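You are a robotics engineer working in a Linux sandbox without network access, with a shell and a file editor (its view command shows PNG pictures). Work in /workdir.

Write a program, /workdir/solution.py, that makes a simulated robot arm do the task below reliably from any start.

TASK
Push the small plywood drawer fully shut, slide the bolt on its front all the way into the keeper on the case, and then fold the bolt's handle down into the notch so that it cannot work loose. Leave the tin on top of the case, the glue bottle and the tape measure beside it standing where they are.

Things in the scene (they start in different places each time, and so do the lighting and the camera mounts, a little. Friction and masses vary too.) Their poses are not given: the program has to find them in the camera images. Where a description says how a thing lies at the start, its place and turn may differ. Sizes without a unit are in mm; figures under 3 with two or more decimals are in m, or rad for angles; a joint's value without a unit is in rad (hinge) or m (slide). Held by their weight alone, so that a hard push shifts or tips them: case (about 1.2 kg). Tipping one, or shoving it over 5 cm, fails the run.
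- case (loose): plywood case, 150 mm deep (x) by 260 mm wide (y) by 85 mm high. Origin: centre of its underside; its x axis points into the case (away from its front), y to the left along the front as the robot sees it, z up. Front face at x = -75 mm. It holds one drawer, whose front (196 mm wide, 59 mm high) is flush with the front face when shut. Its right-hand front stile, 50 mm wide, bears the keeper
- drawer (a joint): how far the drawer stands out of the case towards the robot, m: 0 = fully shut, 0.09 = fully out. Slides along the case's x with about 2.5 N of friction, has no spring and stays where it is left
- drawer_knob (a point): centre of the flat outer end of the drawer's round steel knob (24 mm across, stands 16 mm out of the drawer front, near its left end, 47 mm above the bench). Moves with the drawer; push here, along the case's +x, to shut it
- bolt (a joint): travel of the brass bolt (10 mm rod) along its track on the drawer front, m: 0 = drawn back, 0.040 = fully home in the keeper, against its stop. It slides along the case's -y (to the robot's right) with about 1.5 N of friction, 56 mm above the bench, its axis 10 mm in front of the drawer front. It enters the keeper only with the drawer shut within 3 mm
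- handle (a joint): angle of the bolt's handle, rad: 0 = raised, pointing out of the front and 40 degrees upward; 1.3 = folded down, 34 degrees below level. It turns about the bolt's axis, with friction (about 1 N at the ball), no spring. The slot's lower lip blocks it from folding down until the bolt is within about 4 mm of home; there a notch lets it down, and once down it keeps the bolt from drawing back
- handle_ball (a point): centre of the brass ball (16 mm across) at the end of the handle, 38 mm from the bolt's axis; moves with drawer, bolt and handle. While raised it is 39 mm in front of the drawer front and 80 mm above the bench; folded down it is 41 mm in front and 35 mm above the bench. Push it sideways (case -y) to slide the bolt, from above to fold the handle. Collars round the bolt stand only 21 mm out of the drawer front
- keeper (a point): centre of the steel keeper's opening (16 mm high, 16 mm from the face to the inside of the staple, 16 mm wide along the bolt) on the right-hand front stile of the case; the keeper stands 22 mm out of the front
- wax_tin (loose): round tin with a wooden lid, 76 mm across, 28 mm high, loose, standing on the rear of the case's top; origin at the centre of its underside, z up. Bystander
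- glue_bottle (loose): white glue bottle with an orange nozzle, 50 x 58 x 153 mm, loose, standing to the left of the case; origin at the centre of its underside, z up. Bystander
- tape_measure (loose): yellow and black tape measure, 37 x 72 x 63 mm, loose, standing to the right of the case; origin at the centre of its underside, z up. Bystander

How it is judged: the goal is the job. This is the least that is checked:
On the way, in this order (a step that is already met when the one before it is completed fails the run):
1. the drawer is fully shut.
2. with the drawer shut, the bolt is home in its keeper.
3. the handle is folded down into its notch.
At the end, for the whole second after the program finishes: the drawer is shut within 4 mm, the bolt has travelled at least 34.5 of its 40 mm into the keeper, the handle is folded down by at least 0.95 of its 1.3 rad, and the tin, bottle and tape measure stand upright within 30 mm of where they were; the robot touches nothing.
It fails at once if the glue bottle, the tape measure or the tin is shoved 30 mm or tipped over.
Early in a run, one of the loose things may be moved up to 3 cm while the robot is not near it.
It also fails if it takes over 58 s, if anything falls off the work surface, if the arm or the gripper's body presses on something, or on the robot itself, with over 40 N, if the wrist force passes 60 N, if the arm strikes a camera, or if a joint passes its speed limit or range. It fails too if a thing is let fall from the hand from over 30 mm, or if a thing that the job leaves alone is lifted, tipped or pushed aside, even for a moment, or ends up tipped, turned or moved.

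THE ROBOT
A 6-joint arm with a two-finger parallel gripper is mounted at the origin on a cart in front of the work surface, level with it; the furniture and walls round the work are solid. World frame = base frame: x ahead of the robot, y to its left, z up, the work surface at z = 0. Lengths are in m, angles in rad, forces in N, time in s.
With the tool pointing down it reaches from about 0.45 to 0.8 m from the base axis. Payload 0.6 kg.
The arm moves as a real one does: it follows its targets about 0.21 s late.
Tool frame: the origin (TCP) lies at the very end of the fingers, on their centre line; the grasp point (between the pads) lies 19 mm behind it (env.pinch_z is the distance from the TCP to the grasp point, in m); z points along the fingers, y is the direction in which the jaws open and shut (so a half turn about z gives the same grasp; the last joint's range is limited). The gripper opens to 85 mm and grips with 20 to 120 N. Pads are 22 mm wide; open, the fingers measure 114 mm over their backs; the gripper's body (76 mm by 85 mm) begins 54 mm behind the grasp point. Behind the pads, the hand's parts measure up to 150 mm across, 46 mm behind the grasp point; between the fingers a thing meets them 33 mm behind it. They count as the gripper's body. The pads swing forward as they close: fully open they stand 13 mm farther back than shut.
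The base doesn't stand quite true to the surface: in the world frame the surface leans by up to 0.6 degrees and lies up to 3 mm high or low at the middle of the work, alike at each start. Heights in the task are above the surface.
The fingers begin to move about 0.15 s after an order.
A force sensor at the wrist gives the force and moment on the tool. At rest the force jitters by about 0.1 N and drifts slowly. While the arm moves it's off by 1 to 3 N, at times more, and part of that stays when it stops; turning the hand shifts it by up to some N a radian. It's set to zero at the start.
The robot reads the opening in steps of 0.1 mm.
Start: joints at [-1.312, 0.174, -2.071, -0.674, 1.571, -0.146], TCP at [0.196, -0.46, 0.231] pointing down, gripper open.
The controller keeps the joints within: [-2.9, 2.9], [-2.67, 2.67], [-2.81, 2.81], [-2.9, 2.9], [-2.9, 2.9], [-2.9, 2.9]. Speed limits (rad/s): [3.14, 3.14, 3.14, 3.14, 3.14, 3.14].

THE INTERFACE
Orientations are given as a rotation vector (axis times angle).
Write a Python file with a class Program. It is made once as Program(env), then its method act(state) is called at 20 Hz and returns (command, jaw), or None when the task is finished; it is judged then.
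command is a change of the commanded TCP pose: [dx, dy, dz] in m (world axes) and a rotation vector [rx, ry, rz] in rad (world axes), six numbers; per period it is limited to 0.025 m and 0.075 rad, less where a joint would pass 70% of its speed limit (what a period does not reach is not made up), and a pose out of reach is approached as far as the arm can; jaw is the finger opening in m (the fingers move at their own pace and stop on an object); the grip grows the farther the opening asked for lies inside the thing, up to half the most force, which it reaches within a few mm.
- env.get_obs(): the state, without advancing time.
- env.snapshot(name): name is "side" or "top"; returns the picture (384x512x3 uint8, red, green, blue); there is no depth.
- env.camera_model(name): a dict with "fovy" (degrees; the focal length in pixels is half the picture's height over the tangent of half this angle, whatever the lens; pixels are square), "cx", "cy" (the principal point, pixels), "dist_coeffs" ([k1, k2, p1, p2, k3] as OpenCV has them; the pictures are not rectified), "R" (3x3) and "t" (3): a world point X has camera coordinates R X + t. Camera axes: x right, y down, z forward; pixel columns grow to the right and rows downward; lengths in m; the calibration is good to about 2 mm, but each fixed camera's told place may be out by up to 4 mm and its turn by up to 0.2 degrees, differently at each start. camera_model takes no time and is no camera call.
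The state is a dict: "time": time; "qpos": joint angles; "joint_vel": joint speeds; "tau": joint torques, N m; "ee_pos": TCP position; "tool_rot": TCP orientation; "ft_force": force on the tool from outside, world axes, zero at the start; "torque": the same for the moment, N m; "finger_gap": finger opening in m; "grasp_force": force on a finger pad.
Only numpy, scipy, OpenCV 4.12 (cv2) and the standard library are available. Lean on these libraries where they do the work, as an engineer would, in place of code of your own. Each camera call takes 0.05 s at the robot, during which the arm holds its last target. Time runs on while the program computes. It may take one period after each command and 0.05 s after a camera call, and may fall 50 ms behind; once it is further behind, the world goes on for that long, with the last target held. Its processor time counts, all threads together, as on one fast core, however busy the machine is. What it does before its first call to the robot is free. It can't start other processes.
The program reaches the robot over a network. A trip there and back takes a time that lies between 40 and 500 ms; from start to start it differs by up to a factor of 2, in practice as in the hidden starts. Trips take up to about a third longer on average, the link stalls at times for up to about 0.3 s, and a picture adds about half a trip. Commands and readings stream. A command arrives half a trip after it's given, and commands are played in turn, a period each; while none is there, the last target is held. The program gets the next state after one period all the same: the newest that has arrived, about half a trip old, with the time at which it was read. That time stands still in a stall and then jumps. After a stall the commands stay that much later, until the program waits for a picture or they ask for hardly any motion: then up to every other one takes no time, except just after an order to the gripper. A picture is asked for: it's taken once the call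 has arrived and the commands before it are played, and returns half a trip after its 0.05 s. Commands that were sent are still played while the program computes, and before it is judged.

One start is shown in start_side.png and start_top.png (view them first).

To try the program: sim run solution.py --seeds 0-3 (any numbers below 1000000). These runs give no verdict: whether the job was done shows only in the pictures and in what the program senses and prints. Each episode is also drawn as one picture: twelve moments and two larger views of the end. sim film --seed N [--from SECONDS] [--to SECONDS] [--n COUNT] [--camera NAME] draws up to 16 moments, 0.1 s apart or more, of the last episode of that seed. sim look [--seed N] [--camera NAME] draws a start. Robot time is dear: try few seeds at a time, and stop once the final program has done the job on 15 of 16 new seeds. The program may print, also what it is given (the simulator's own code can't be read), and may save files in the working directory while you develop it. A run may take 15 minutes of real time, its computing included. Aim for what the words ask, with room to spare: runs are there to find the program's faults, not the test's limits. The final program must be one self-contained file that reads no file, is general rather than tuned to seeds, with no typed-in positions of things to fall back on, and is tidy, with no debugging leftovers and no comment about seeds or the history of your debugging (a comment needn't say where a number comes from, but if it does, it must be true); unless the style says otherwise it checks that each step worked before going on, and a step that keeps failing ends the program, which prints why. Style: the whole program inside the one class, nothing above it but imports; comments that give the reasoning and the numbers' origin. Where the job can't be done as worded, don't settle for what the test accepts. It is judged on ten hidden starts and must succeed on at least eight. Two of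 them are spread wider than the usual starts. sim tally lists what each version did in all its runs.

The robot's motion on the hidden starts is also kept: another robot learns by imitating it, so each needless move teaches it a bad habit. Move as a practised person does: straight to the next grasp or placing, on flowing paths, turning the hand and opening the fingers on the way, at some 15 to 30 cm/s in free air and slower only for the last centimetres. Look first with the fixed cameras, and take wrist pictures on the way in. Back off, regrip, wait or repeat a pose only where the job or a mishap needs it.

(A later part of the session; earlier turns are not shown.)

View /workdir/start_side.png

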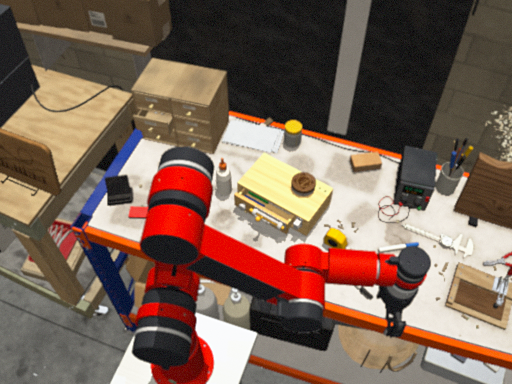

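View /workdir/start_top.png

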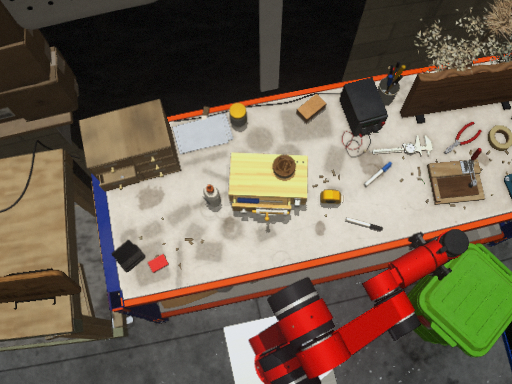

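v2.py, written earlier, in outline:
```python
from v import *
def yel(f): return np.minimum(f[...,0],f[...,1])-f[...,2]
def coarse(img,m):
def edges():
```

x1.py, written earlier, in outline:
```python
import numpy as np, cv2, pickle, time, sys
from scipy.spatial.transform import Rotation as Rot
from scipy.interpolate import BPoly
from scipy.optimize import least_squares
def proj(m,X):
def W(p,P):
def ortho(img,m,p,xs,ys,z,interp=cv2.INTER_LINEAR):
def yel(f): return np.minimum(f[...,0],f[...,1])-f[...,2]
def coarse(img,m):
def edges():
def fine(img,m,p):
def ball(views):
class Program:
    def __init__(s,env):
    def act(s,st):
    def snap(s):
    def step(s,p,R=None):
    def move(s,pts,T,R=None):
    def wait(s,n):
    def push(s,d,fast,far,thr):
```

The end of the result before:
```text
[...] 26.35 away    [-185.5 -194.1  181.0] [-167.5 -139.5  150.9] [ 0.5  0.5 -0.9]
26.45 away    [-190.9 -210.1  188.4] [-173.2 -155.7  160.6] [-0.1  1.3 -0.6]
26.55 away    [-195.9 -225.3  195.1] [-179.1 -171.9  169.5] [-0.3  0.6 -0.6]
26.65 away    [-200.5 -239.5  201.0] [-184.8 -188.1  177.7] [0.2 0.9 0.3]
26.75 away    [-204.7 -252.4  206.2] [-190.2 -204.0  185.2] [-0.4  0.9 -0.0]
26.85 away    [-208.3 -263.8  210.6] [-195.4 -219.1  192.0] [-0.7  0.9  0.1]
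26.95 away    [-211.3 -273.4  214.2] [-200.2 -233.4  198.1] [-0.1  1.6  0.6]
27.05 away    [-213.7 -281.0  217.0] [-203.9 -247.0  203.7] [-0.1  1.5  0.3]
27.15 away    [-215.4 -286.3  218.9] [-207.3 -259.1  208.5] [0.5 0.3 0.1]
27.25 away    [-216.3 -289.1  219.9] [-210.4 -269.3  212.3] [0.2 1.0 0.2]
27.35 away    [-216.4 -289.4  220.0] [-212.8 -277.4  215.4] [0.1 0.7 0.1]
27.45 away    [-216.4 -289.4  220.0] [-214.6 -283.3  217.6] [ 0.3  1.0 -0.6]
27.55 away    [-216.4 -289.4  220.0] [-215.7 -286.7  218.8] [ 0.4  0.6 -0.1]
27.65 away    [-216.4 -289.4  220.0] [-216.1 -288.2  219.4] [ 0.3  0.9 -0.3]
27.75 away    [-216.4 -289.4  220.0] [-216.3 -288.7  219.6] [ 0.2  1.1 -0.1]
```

```bash
cd /workdir; cat > sh.py <<'E'
import pickle,sys
from v2 import *
log,pics=pickle.load(open(sys.argv[1],'rb'));p=pics[0]['p']
rows=[np.hstack([cv2.resize(r[c][y:y+130,195:355],None,fx=2.3,fy=2.3,interpolation=cv2.INTER_CUBIC) for r in pics]) for c,y in(('top',120),('side',130))]
cv2.imwrite('z.png',np.vstack(rows)[...,::-1])
for r in pics:
    for c in('top','side'):
        try:
            q=fine(r[c],r[c+'_m'],coarse(r['top'],r['top_m'])[1]);print(c,q[0].round(4),round(q[1],2),end='  ')
        except Exception as e:print(e)
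    print()
E
python3 sh.py $(ls -t data/x_*|head -1)
```

View /workdir/z.png

View /workdir/pics/film_5_1.png

```text
top [ 0.6397 -0.0255 -0.0881] 0.94  side [ 0.6403 -0.0364 -0.0786] 0.85  
top [ 0.6396 -0.0255 -0.0862] 0.84  side [ 0.6403 -0.0364 -0.0777] 0.6  
top [ 0.6443 -0.0274 -0.1055] 0.85  side [ 0.645  -0.0381 -0.0976] 0.54  
top [ 0.6414 -0.0348 -0.0232] 0.83  side [ 0.6433 -0.0457 -0.0059] 0.46  
top [ 0.6496 -0.0344 -0.0163] 0.93  side [ 0.6509 -0.0452 -0.002 ] 0.66  
numpy/_core/fromnumeric.py:3860: RuntimeWarning: Mean of empty slice.
  return _methods._mean(a, axis=axis, dtype=dtype,
numpy/_core/_methods.py:144: RuntimeWarning: invalid value encountered in scalar divide
  ret = ret.dtype.type(ret / rcount)
```

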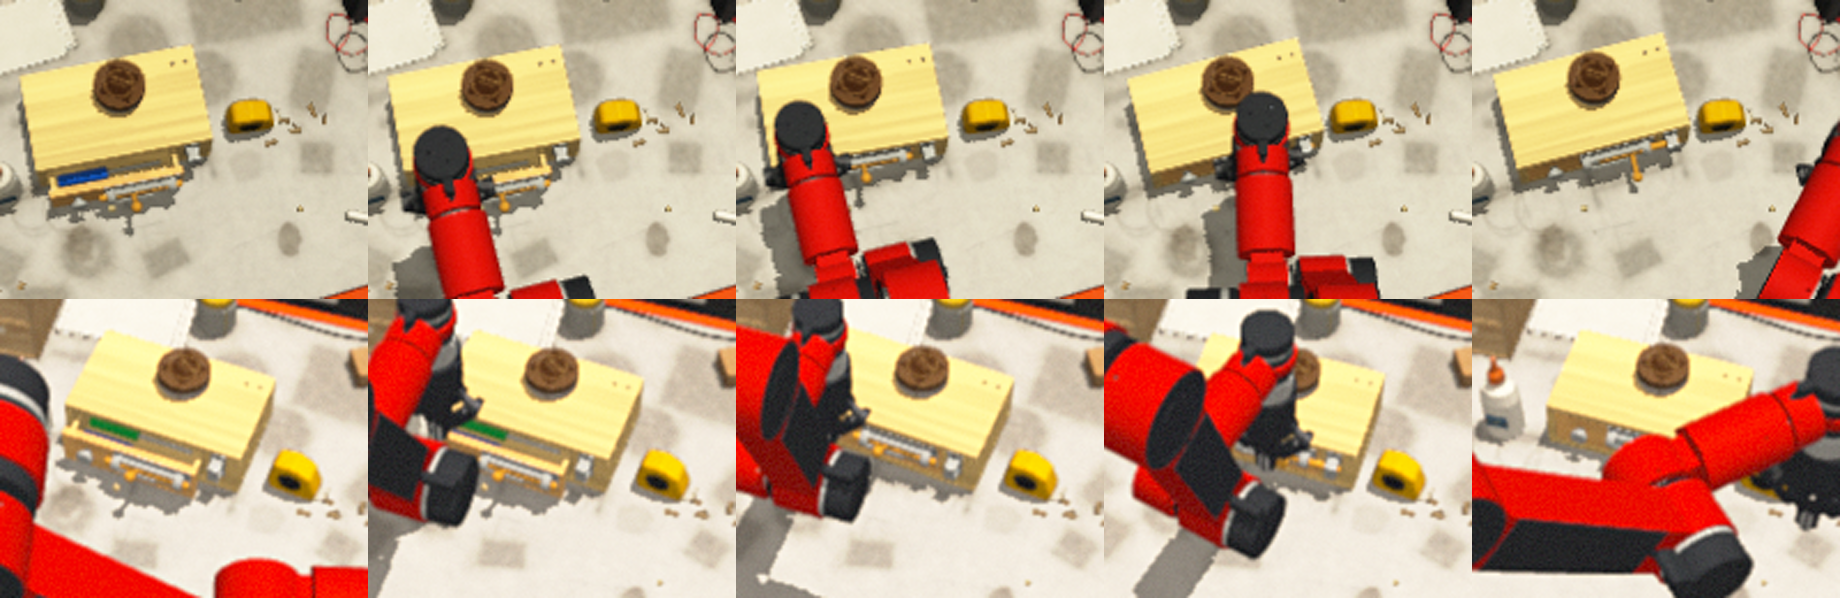

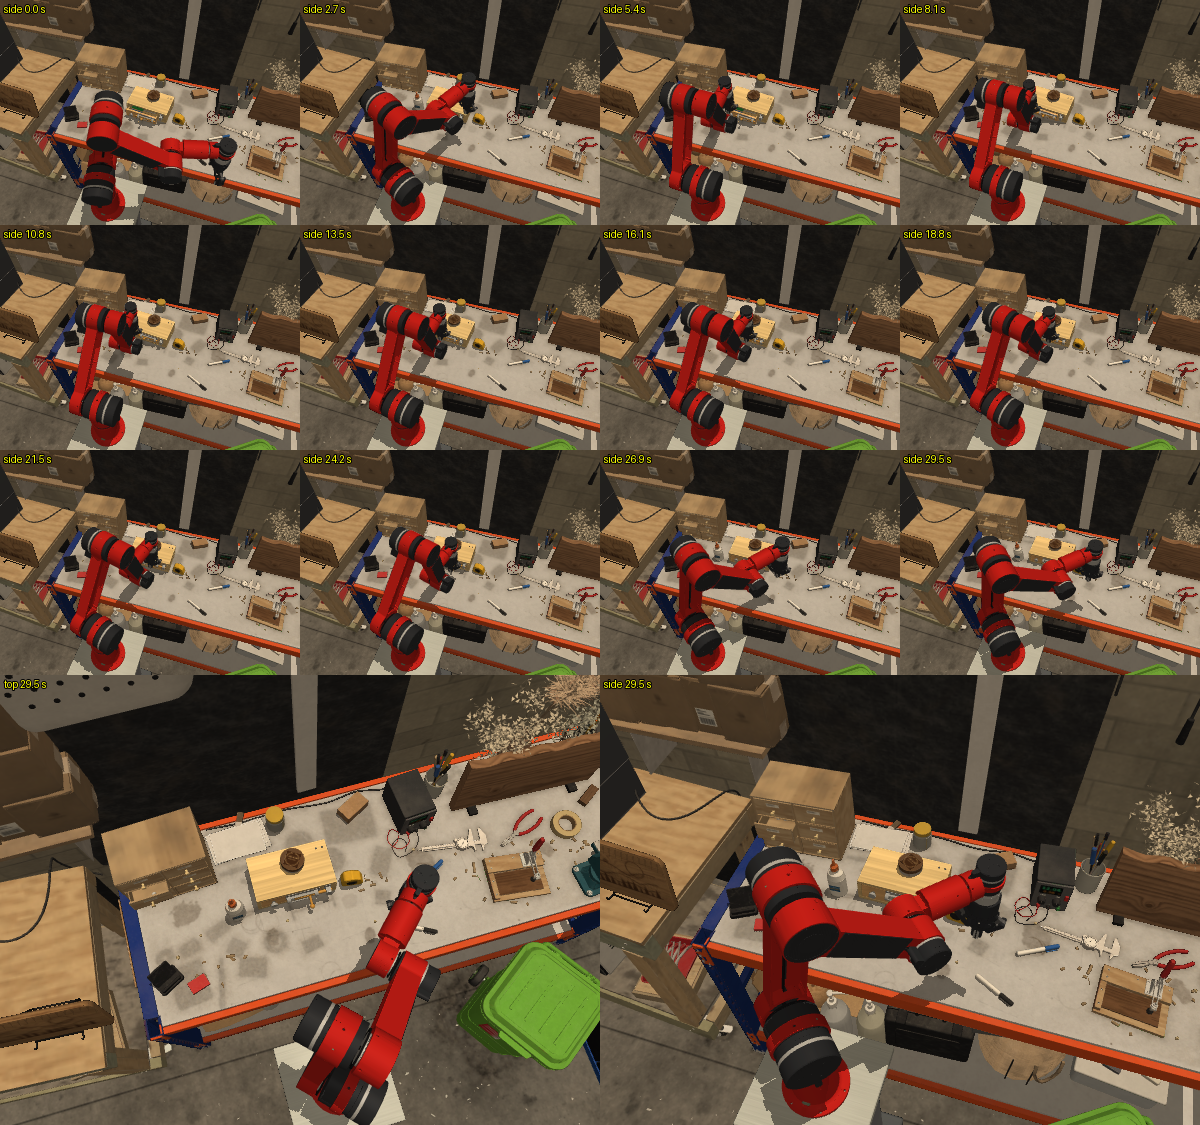

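```bash
cd /workdir; mkdir -p looks; for s in $(seq 100 135); do sim look --seed $s --camera top >/dev/null; mv pics/look_$s.png looks/; done; cat > lk.py <<'E'
from v2 import *
import glob,warnings;warnings.simplefilter('ignore')
m=pickle.load(open('data/s2.pkl','rb'))[0]['top_m'];T=[]
for f in sorted(glob.glob('looks/*.png')):
    im=cv2.imread(f)[...,::-1].copy();s,p=coarse(im,m);p,q,_=fine(im,m,p);print(f,round(s),p.round(3),round(q,2))
    o=ortho(im,m,p,np.arange(.1,-.24,-.002),np.arange(.27,-.25,-.002),.085)
    cv2.rectangle(o,(63,93),(127,140),(255,0,255),1);T.append(o)
cv2.imwrite('z.png',np.vstack([np.hstack(T[i:i+6]) for i in range(0,36,6)])[...,::-1])
E
python3 lk.py
```

View /workdir/z.png

```text
mv: cannot stat 'pics/look_100.png': No such file or directory
mv: cannot stat 'pics/look_101.png': No such file or directory
mv: cannot stat 'pics/look_102.png': No such file or directory
mv: cannot stat 'pics/look_103.png': No such file or directory
mv: cannot stat 'pics/look_104.png': No such file or directory
mv: cannot stat 'pics/look_105.png': No such file or directory
mv: cannot stat 'pics/look_106.png': No such file or directory
mv: cannot stat 'pics/look_107.png': No such file or directory
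mv: cannot stat 'pics/look_108.png': No such file or directory
mv: cannot stat 'pics/look_109.png': No such file or directory
mv: cannot stat 'pics/look_110.png': No such file or directory
mv: cannot stat 'pics/look_111.png': No such file or directory
mv: cannot stat 'pics/look_112.png': No such file or directory
mv: cannot stat 'pics/look_113.png': No such file or directory
mv: cannot stat 'pics/look_114.png': No such file or directory
mv: cannot stat 'pics/look_115.png': No such file or directory
mv: cannot stat 'pics/look_116.png': No such file or directory
mv: cannot stat 'pics/look_117.png': No such file or directory
mv: cannot stat 'pics/look_118.png': No such file or directory
mv: cannot stat 'pics/look_119.png': No such file or directory
mv: cannot stat 'pics/look_120.png': No such file or directory
mv: cannot stat 'pics/look_121.png': No such file or directory
mv: cannot stat 'pics/look_122.png': No such file or directory
mv: cannot stat 'pics/look_123.png': No such file or directory
mv: cannot stat 'pics/look_124.png': No such file or directory
mv: cannot stat 'pics/look_125.png': No such file or directory
mv: cannot stat 'pics/look_126.png': No such file or directory
mv: cannot stat 'pics/look_127.png': No such file or directory
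mv: cannot stat 'pics/look_128.png': No such file or directory
mv: cannot stat 'pics/look_129.png': No such file or directory
mv: cannot stat 'pics/look_130.png': No such file or directory
mv: cannot stat 'pics/look_131.png': No such file or directory
mv: cannot stat 'pics/look_132.png': No such file or directory
mv: cannot stat 'pics/look_133.png': No such file or directory
mv: cannot stat 'pics/look_134.png': No such file or directory
mv: cannot stat 'pics/look_135.png': No such file or directory
Traceback (most recent call last):
  File "/workdir/lk.py", line 8, in <module>
    cv2.imwrite('z.png',np.vstack([np.hstack(T[i:i+6]) for i in range(0,36,6)])[...,::-1])
                                   ~~~~~~~~~^^^^^^^^^^
ValueError: need at least one array to concatenate
```

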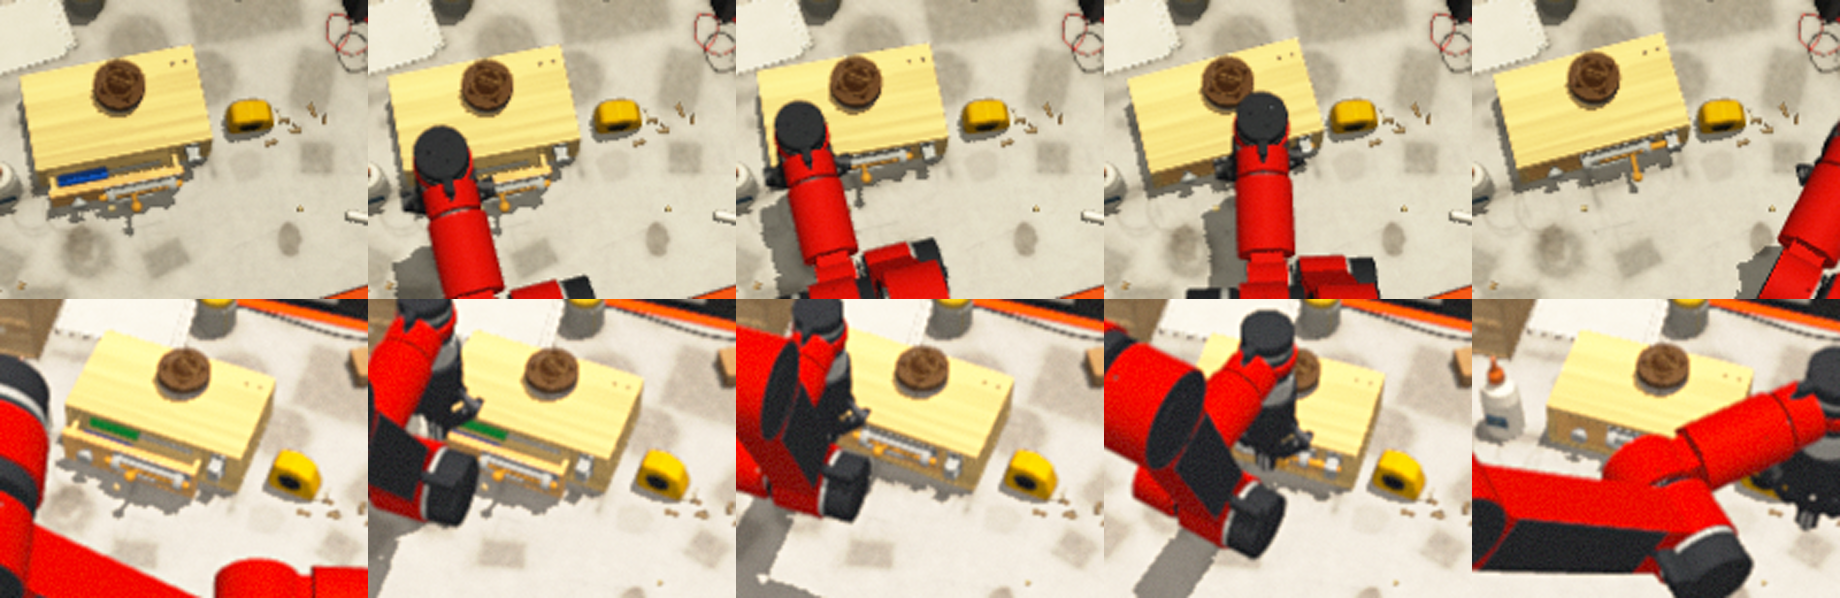

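```bash
cd /workdir; ls pics | tr '\n' ' '; rm pics/look_1.png pics/look_2.png; cp pics/look_* looks/; python3 lk.py
```

View /workdir/z.png

```text
film_4_0.png film_4_1.png film_4_2.png film_4_3.png film_5_1.png look_1.png look_10.png look_11.png look_12.png look_13.png look_14.png look_15.png look_16.png look_17.png look_18.png look_19.png look_2.png look_20.png look_21.png look_22.png look_23.png look_24.png look_25.png look_26.png look_27.png look_28.png look_29.png look_3.png look_30.png look_31.png look_32.png look_33.png look_34.png look_35.png look_36.png look_37.png look_38.png look_4.png look_5.png look_6.png look_7.png look_8.png look_9.png looks/look_10.png 63 [0.565 0.063 0.29 ] 0.88
looks/look_11.png 53 [ 0.597  0.047 -0.135] 0.84
looks/look_12.png 57 [ 0.61  -0.083 -0.148] 0.89
looks/look_13.png 49 [ 0.603 -0.07  -0.063] 0.94
looks/look_14.png 41 [ 0.667 -0.098  0.391] 0.62
looks/look_15.png 56 [ 0.585 -0.004 -0.319] 0.96
looks/look_16.png 54 [ 0.602 -0.051  0.141] 0.88
looks/look_17.png 52 [ 0.628 -0.013  0.174] 0.91
looks/look_18.png 54 [ 0.575  0.055 -0.093] 0.95
looks/look_19.png 51 [ 0.593 -0.034  0.067] 0.92
looks/look_20.png 58 [ 0.585 -0.058 -0.408] 0.87
looks/look_21.png 56 [ 0.594 -0.091 -0.551] 0.91
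looks/look_22.png 51 [ 0.633 -0.064 -0.078] 0.89
looks/look_23.png 55 [ 0.671 -0.101  0.339] 0.93
looks/look_24.png 45 [ 0.66  -0.078  0.296] 0.69
looks/look_25.png 40 [ 0.59  -0.002 -0.344] 0.9
looks/look_26.png 48 [ 0.63  -0.032  0.256] 0.92
looks/look_27.png 55 [ 0.558 -0.062 -0.119] 0.94
looks/look_28.png 56 [ 0.596 -0.155 -0.274] 0.81
looks/look_29.png 55 [0.565 0.156 0.738] 0.77
looks/look_3.png 49 [ 0.575  0.022 -0.539] 0.88
looks/look_30.png 51 [ 0.623 -0.164 -0.171] 0.8
looks/look_31.png 56 [ 0.667 -0.105 -0.2  ] 0.76
looks/look_32.png 53 [ 0.611 -0.147  0.104] 0.91
looks/look_33.png 52 [ 0.597 -0.15   0.24 ] 0.89
looks/look_34.png 58 [ 0.608 -0.089 -0.161] 0.86
looks/look_35.png 51 [0.678 0.05  0.069] 0.84
looks/look_36.png 51 [ 0.592 -0.003  0.303] 0.91
looks/look_37.png 56 [ 0.562 -0.156 -0.1  ] 0.76
looks/look_38.png 49 [ 0.632 -0.129 -0.042] 0.91
looks/look_4.png 54 [ 0.613 -0.036  0.386] 0.77
looks/look_5.png 47 [ 0.596 -0.013  0.284] 0.93
looks/look_6.png 53 [ 0.559 -0.143 -0.015] 0.89
looks/look_7.png 57 [ 0.657 -0.078 -0.184] 0.74
looks/look_8.png 52 [ 0.609 -0.021 -0.242] 0.83
looks/look_9.png 49 [ 0.627 -0.062 -0.177] 0.88
```

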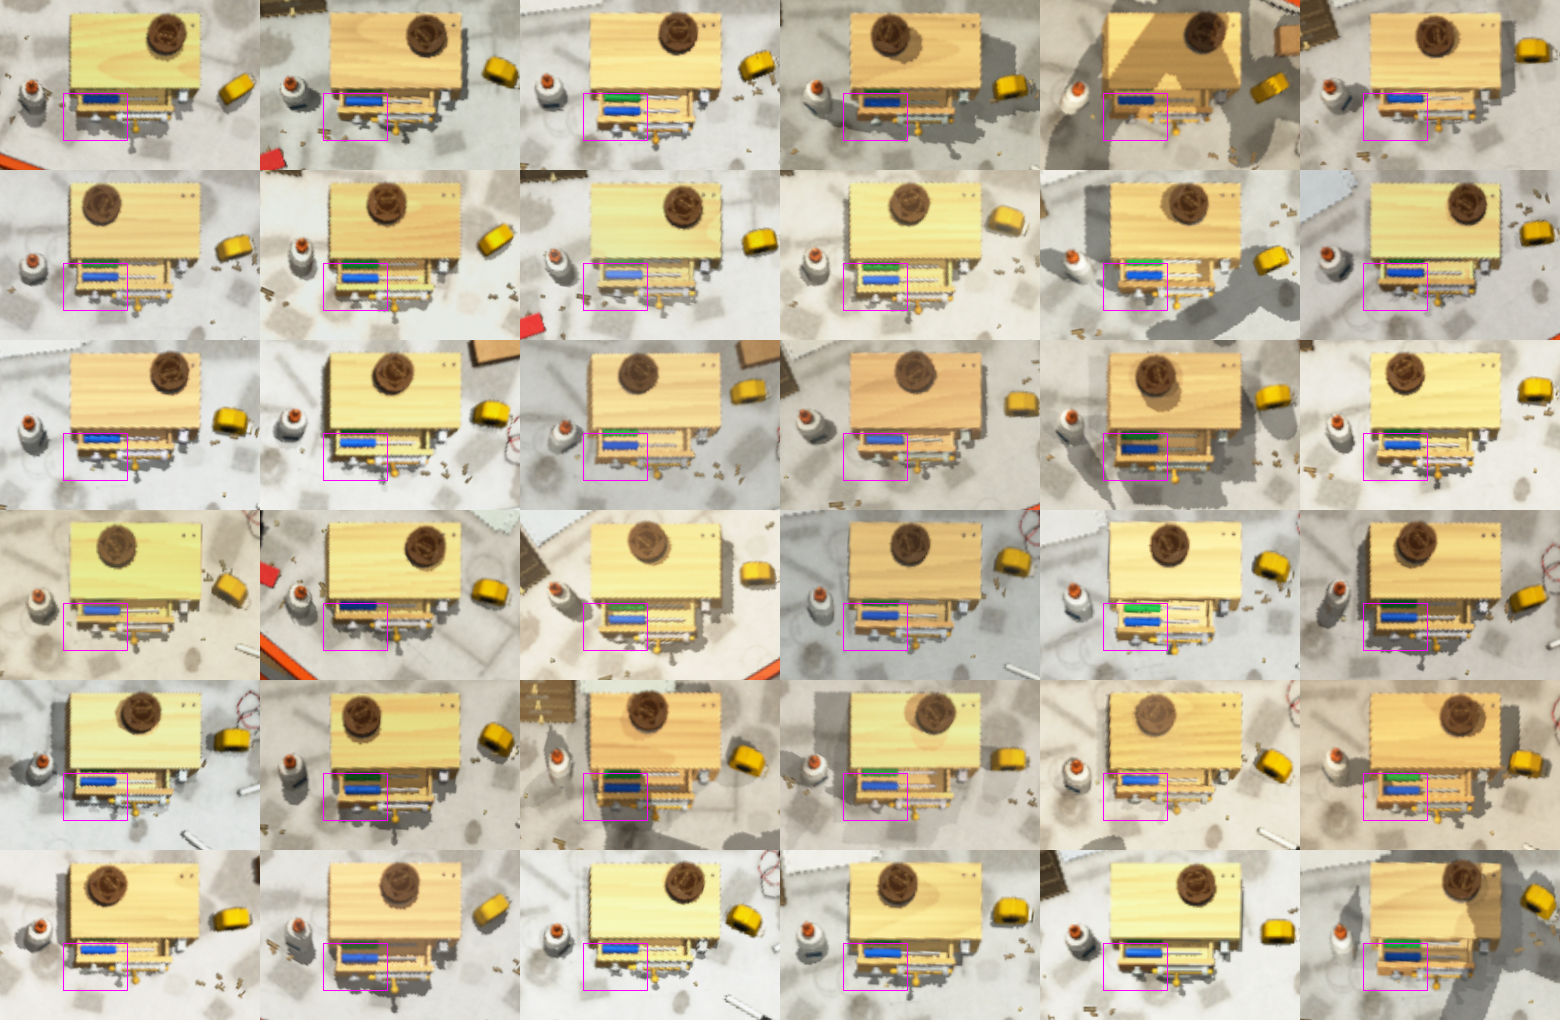

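```bash
cd /workdir; cat > kin.py <<'E'
import pickle,glob,numpy as np
from scipy.optimize import least_squares
log,_=pickle.load(open(sorted(glob.glob('data/x_*'))[0],'rb'))
q=np.array([l[2]['qpos'] for l in log]);P=np.array([l[2]['ee_pos'] for l in log])
r=P[:,0]*np.cos(q[:,0])+P[:,1]*np.sin(q[:,0]);t=-P[:,0]*np.sin(q[:,0])+P[:,1]*np.cos(q[:,0])
print('lateral',t.min(),t.max());print(q.min(0),q.max(0))
a=q[:,1];b=q[:,1]-q[:,2];c=b+q[:,3];print('c',c.min(),c.max())
def fk(k,a,b,c):return k[0]+k[2]*np.sin(a)+k[3]*np.sin(b)+k[4]*np.cos(c), k[1]+k[2]*np.cos(a)+k[3]*np.cos(b)-k[5]*np.cos(c)
s=least_squares(lambda k:np.concatenate(fk(k,a,b,c))-np.r_[r,P[:,2]],[.2,0,.5,.4,0,0]);k=s.x;print(k,abs(s.fun).max())
for R in(.33,.36,.39,.42,.45,.5,.6):
  for z in(.04,.13):
    x=least_squares(lambda x:np.array(fk(k,x[0],x[1],np.pi/2))-[R,z],[.4,2.6]).x;print(R,z,'q2,q3,q4',np.round([x[0],x[0]-x[1],np.pi/2-x[1]],2))
E
python3 kin.py; python3 - <<'E'
import sys;sys.path.insert(0,'/workdir')
import os;os.chdir('/workdir')
from x1 import *
import glob,warnings;warnings.simplefilter('ignore')
m=pickle.load(open('data/s2.pkl','rb'))[0]['top_m']
for f in sorted(glob.glob('looks/*.png')):
    im=cv2.imread(f)[...,::-1].copy();s,p=coarse(im,m);p,q,_=fine(im,m,p);print(f,end=' ');bx,by=ball([(im,m,p)]);print('     r',np.hypot(*W(p,(bx-.003,.078,0))[:2]).round(3))
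E
```

```text
lateral 0.07145876861028372 0.07291501699747482
[-1.3123065   0.16246912 -2.27183144 -1.437795    1.56679136 -0.7050347 ] [-0.02282325  0.79030313 -2.02862841 -0.66831081  1.57305427  0.06030221]
c 1.5489856971283484 1.5915997547500873
[ 0.20908228  0.05910422  0.35641687  0.28667219  0.23145532 -0.21036824] 6.374341051804122e-05
0.33 0.04 q2,q3,q4 [ 0.91 -2.83 -2.17]
0.33 0.13 q2,q3,q4 [ 0.17 -2.76 -1.36]
0.36 0.04 q2,q3,q4 [ 0.8  -2.72 -1.95]
0.36 0.13 q2,q3,q4 [ 0.22 -2.66 -1.31]
0.39 0.04 q2,q3,q4 [ 0.75 -2.61 -1.79]
0.39 0.13 q2,q3,q4 [ 0.27 -2.57 -1.26]
0.42 0.04 q2,q3,q4 [ 0.73 -2.51 -1.66]
0.42 0.13 q2,q3,q4 [ 0.31 -2.47 -1.21]
0.45 0.04 q2,q3,q4 [ 0.72 -2.4  -1.55]
0.45 0.13 q2,q3,q4 [ 0.36 -2.37 -1.16]
0.5 0.04 q2,q3,q4 [ 0.74 -2.22 -1.39]
0.5 0.13 q2,q3,q4 [ 0.44 -2.2  -1.07]
0.6 0.04 q2,q3,q4 [ 0.84 -1.85 -1.12]
0.6 0.13 q2,q3,q4 [ 0.62 -1.82 -0.87]
looks/look_10.png ball 81.32876586914062 -0.15599999999999992 -0.0019999999999999463
     r 0.401
looks/look_11.png ball 90.45932006835938 -0.15999999999999992 -0.0009999999999999454
     r 0.47
looks/look_12.png ball 87.06442260742188 -0.17799999999999994 -0.0009999999999999454
     r 0.443
looks/look_13.png ball 86.62068939208984 -0.16099999999999992 -0.00599999999999995
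     r 0.444
looks/look_14.png ball 83.96871185302734 -0.16199999999999992 -0.002999999999999947
     r 0.493
looks/look_15.png ball 74.42890167236328 -0.15399999999999991 -0.00599999999999995
     r 0.475
looks/look_16.png ball 85.74861145019531 -0.17299999999999993 -0.00599999999999995
     r 0.417
looks/look_17.png ball 93.79590606689453 -0.17399999999999993 0.0010000000000000564
     r 0.441
looks/look_18.png ball 72.9625473022461 -0.16799999999999993 -0.006999999999999951
     r 0.438
looks/look_19.png ball 75.04073333740234 -0.17899999999999994 -0.00599999999999995
     r 0.407
looks/look_20.png ball 99.33109283447266 -0.16999999999999993 -0.002999999999999947
     r 0.465
looks/look_21.png ball 78.6727523803711 -0.16299999999999992 -0.003999999999999948
     r 0.497
looks/look_22.png ball 88.91768646240234 -0.1509999999999999 5.551115123125783e-17
     r 0.486
looks/look_23.png ball 97.68797302246094 -0.16399999999999992 5.551115123125783e-17
     r 0.494
looks/look_24.png ball 63.822513580322266 -0.16799999999999993 -0.003999999999999948
     r 0.476
looks/look_25.png ball 66.10661315917969 -0.15699999999999992 -0.002999999999999947
     r 0.482
looks/look_26.png ball 99.31303405761719 -0.17599999999999993 5.551115123125783e-17
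     r 0.437
looks/look_27.png ball 85.46198272705078 -0.16799999999999993 -0.00599999999999995
     r 0.399
looks/look_28.png ball 66.615478515625 -0.15899999999999992 0.0020000000000000573
     r 0.463
looks/look_29.png ball 83.67008972167969 -0.1529999999999999 -0.003999999999999948
     r 0.412
looks/look_3.png ball 87.64563751220703 -0.17799999999999994 -0.0019999999999999463
     r 0.494
looks/look_30.png ball 66.64104461669922 -0.16899999999999993 -0.0009999999999999454
     r 0.47
looks/look_31.png ball 108.15382385253906 -0.17999999999999994 0.0010000000000000564
     r 0.503
looks/look_32.png ball 76.18497467041016 -0.17299999999999993 -0.003999999999999948
     r 0.437
looks/look_33.png ball 96.24777221679688 -0.16399999999999992 -0.0019999999999999463
     r 0.432
looks/look_34.png ball 91.30725860595703 -0.17599999999999993 5.551115123125783e-17
     r 0.445
looks/look_35.png ball 47.7738151550293 -0.17199999999999993 -0.0009999999999999454
     r 0.511
looks/look_36.png ball 80.68870544433594 -0.17099999999999993 -0.0009999999999999454
     r 0.403
looks/look_37.png ball 66.94982147216797 -0.15899999999999992 -0.003999999999999948
     r 0.414
looks/look_38.png ball 90.50827026367188 -0.17699999999999994 -0.004999999999999949
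     r 0.458
looks/look_4.png ball 90.11250305175781 -0.15799999999999992 -0.0019999999999999463
     r 0.435
looks/look_5.png ball 93.17858123779297 -0.17599999999999993 0.0010000000000000564
     r 0.402
looks/look_6.png ball 112.70515441894531 -0.15499999999999992 0.0010000000000000564
     r 0.407
looks/look_7.png ball 103.29952239990234 -0.16199999999999992 -0.0009999999999999454
     r 0.51
looks/look_8.png ball 103.804931640625 -0.16199999999999992 -0.0019999999999999463
     r 0.477
looks/look_9.png ball 84.17378997802734 -0.16999999999999993 -0.0019999999999999463
     r 0.473
```

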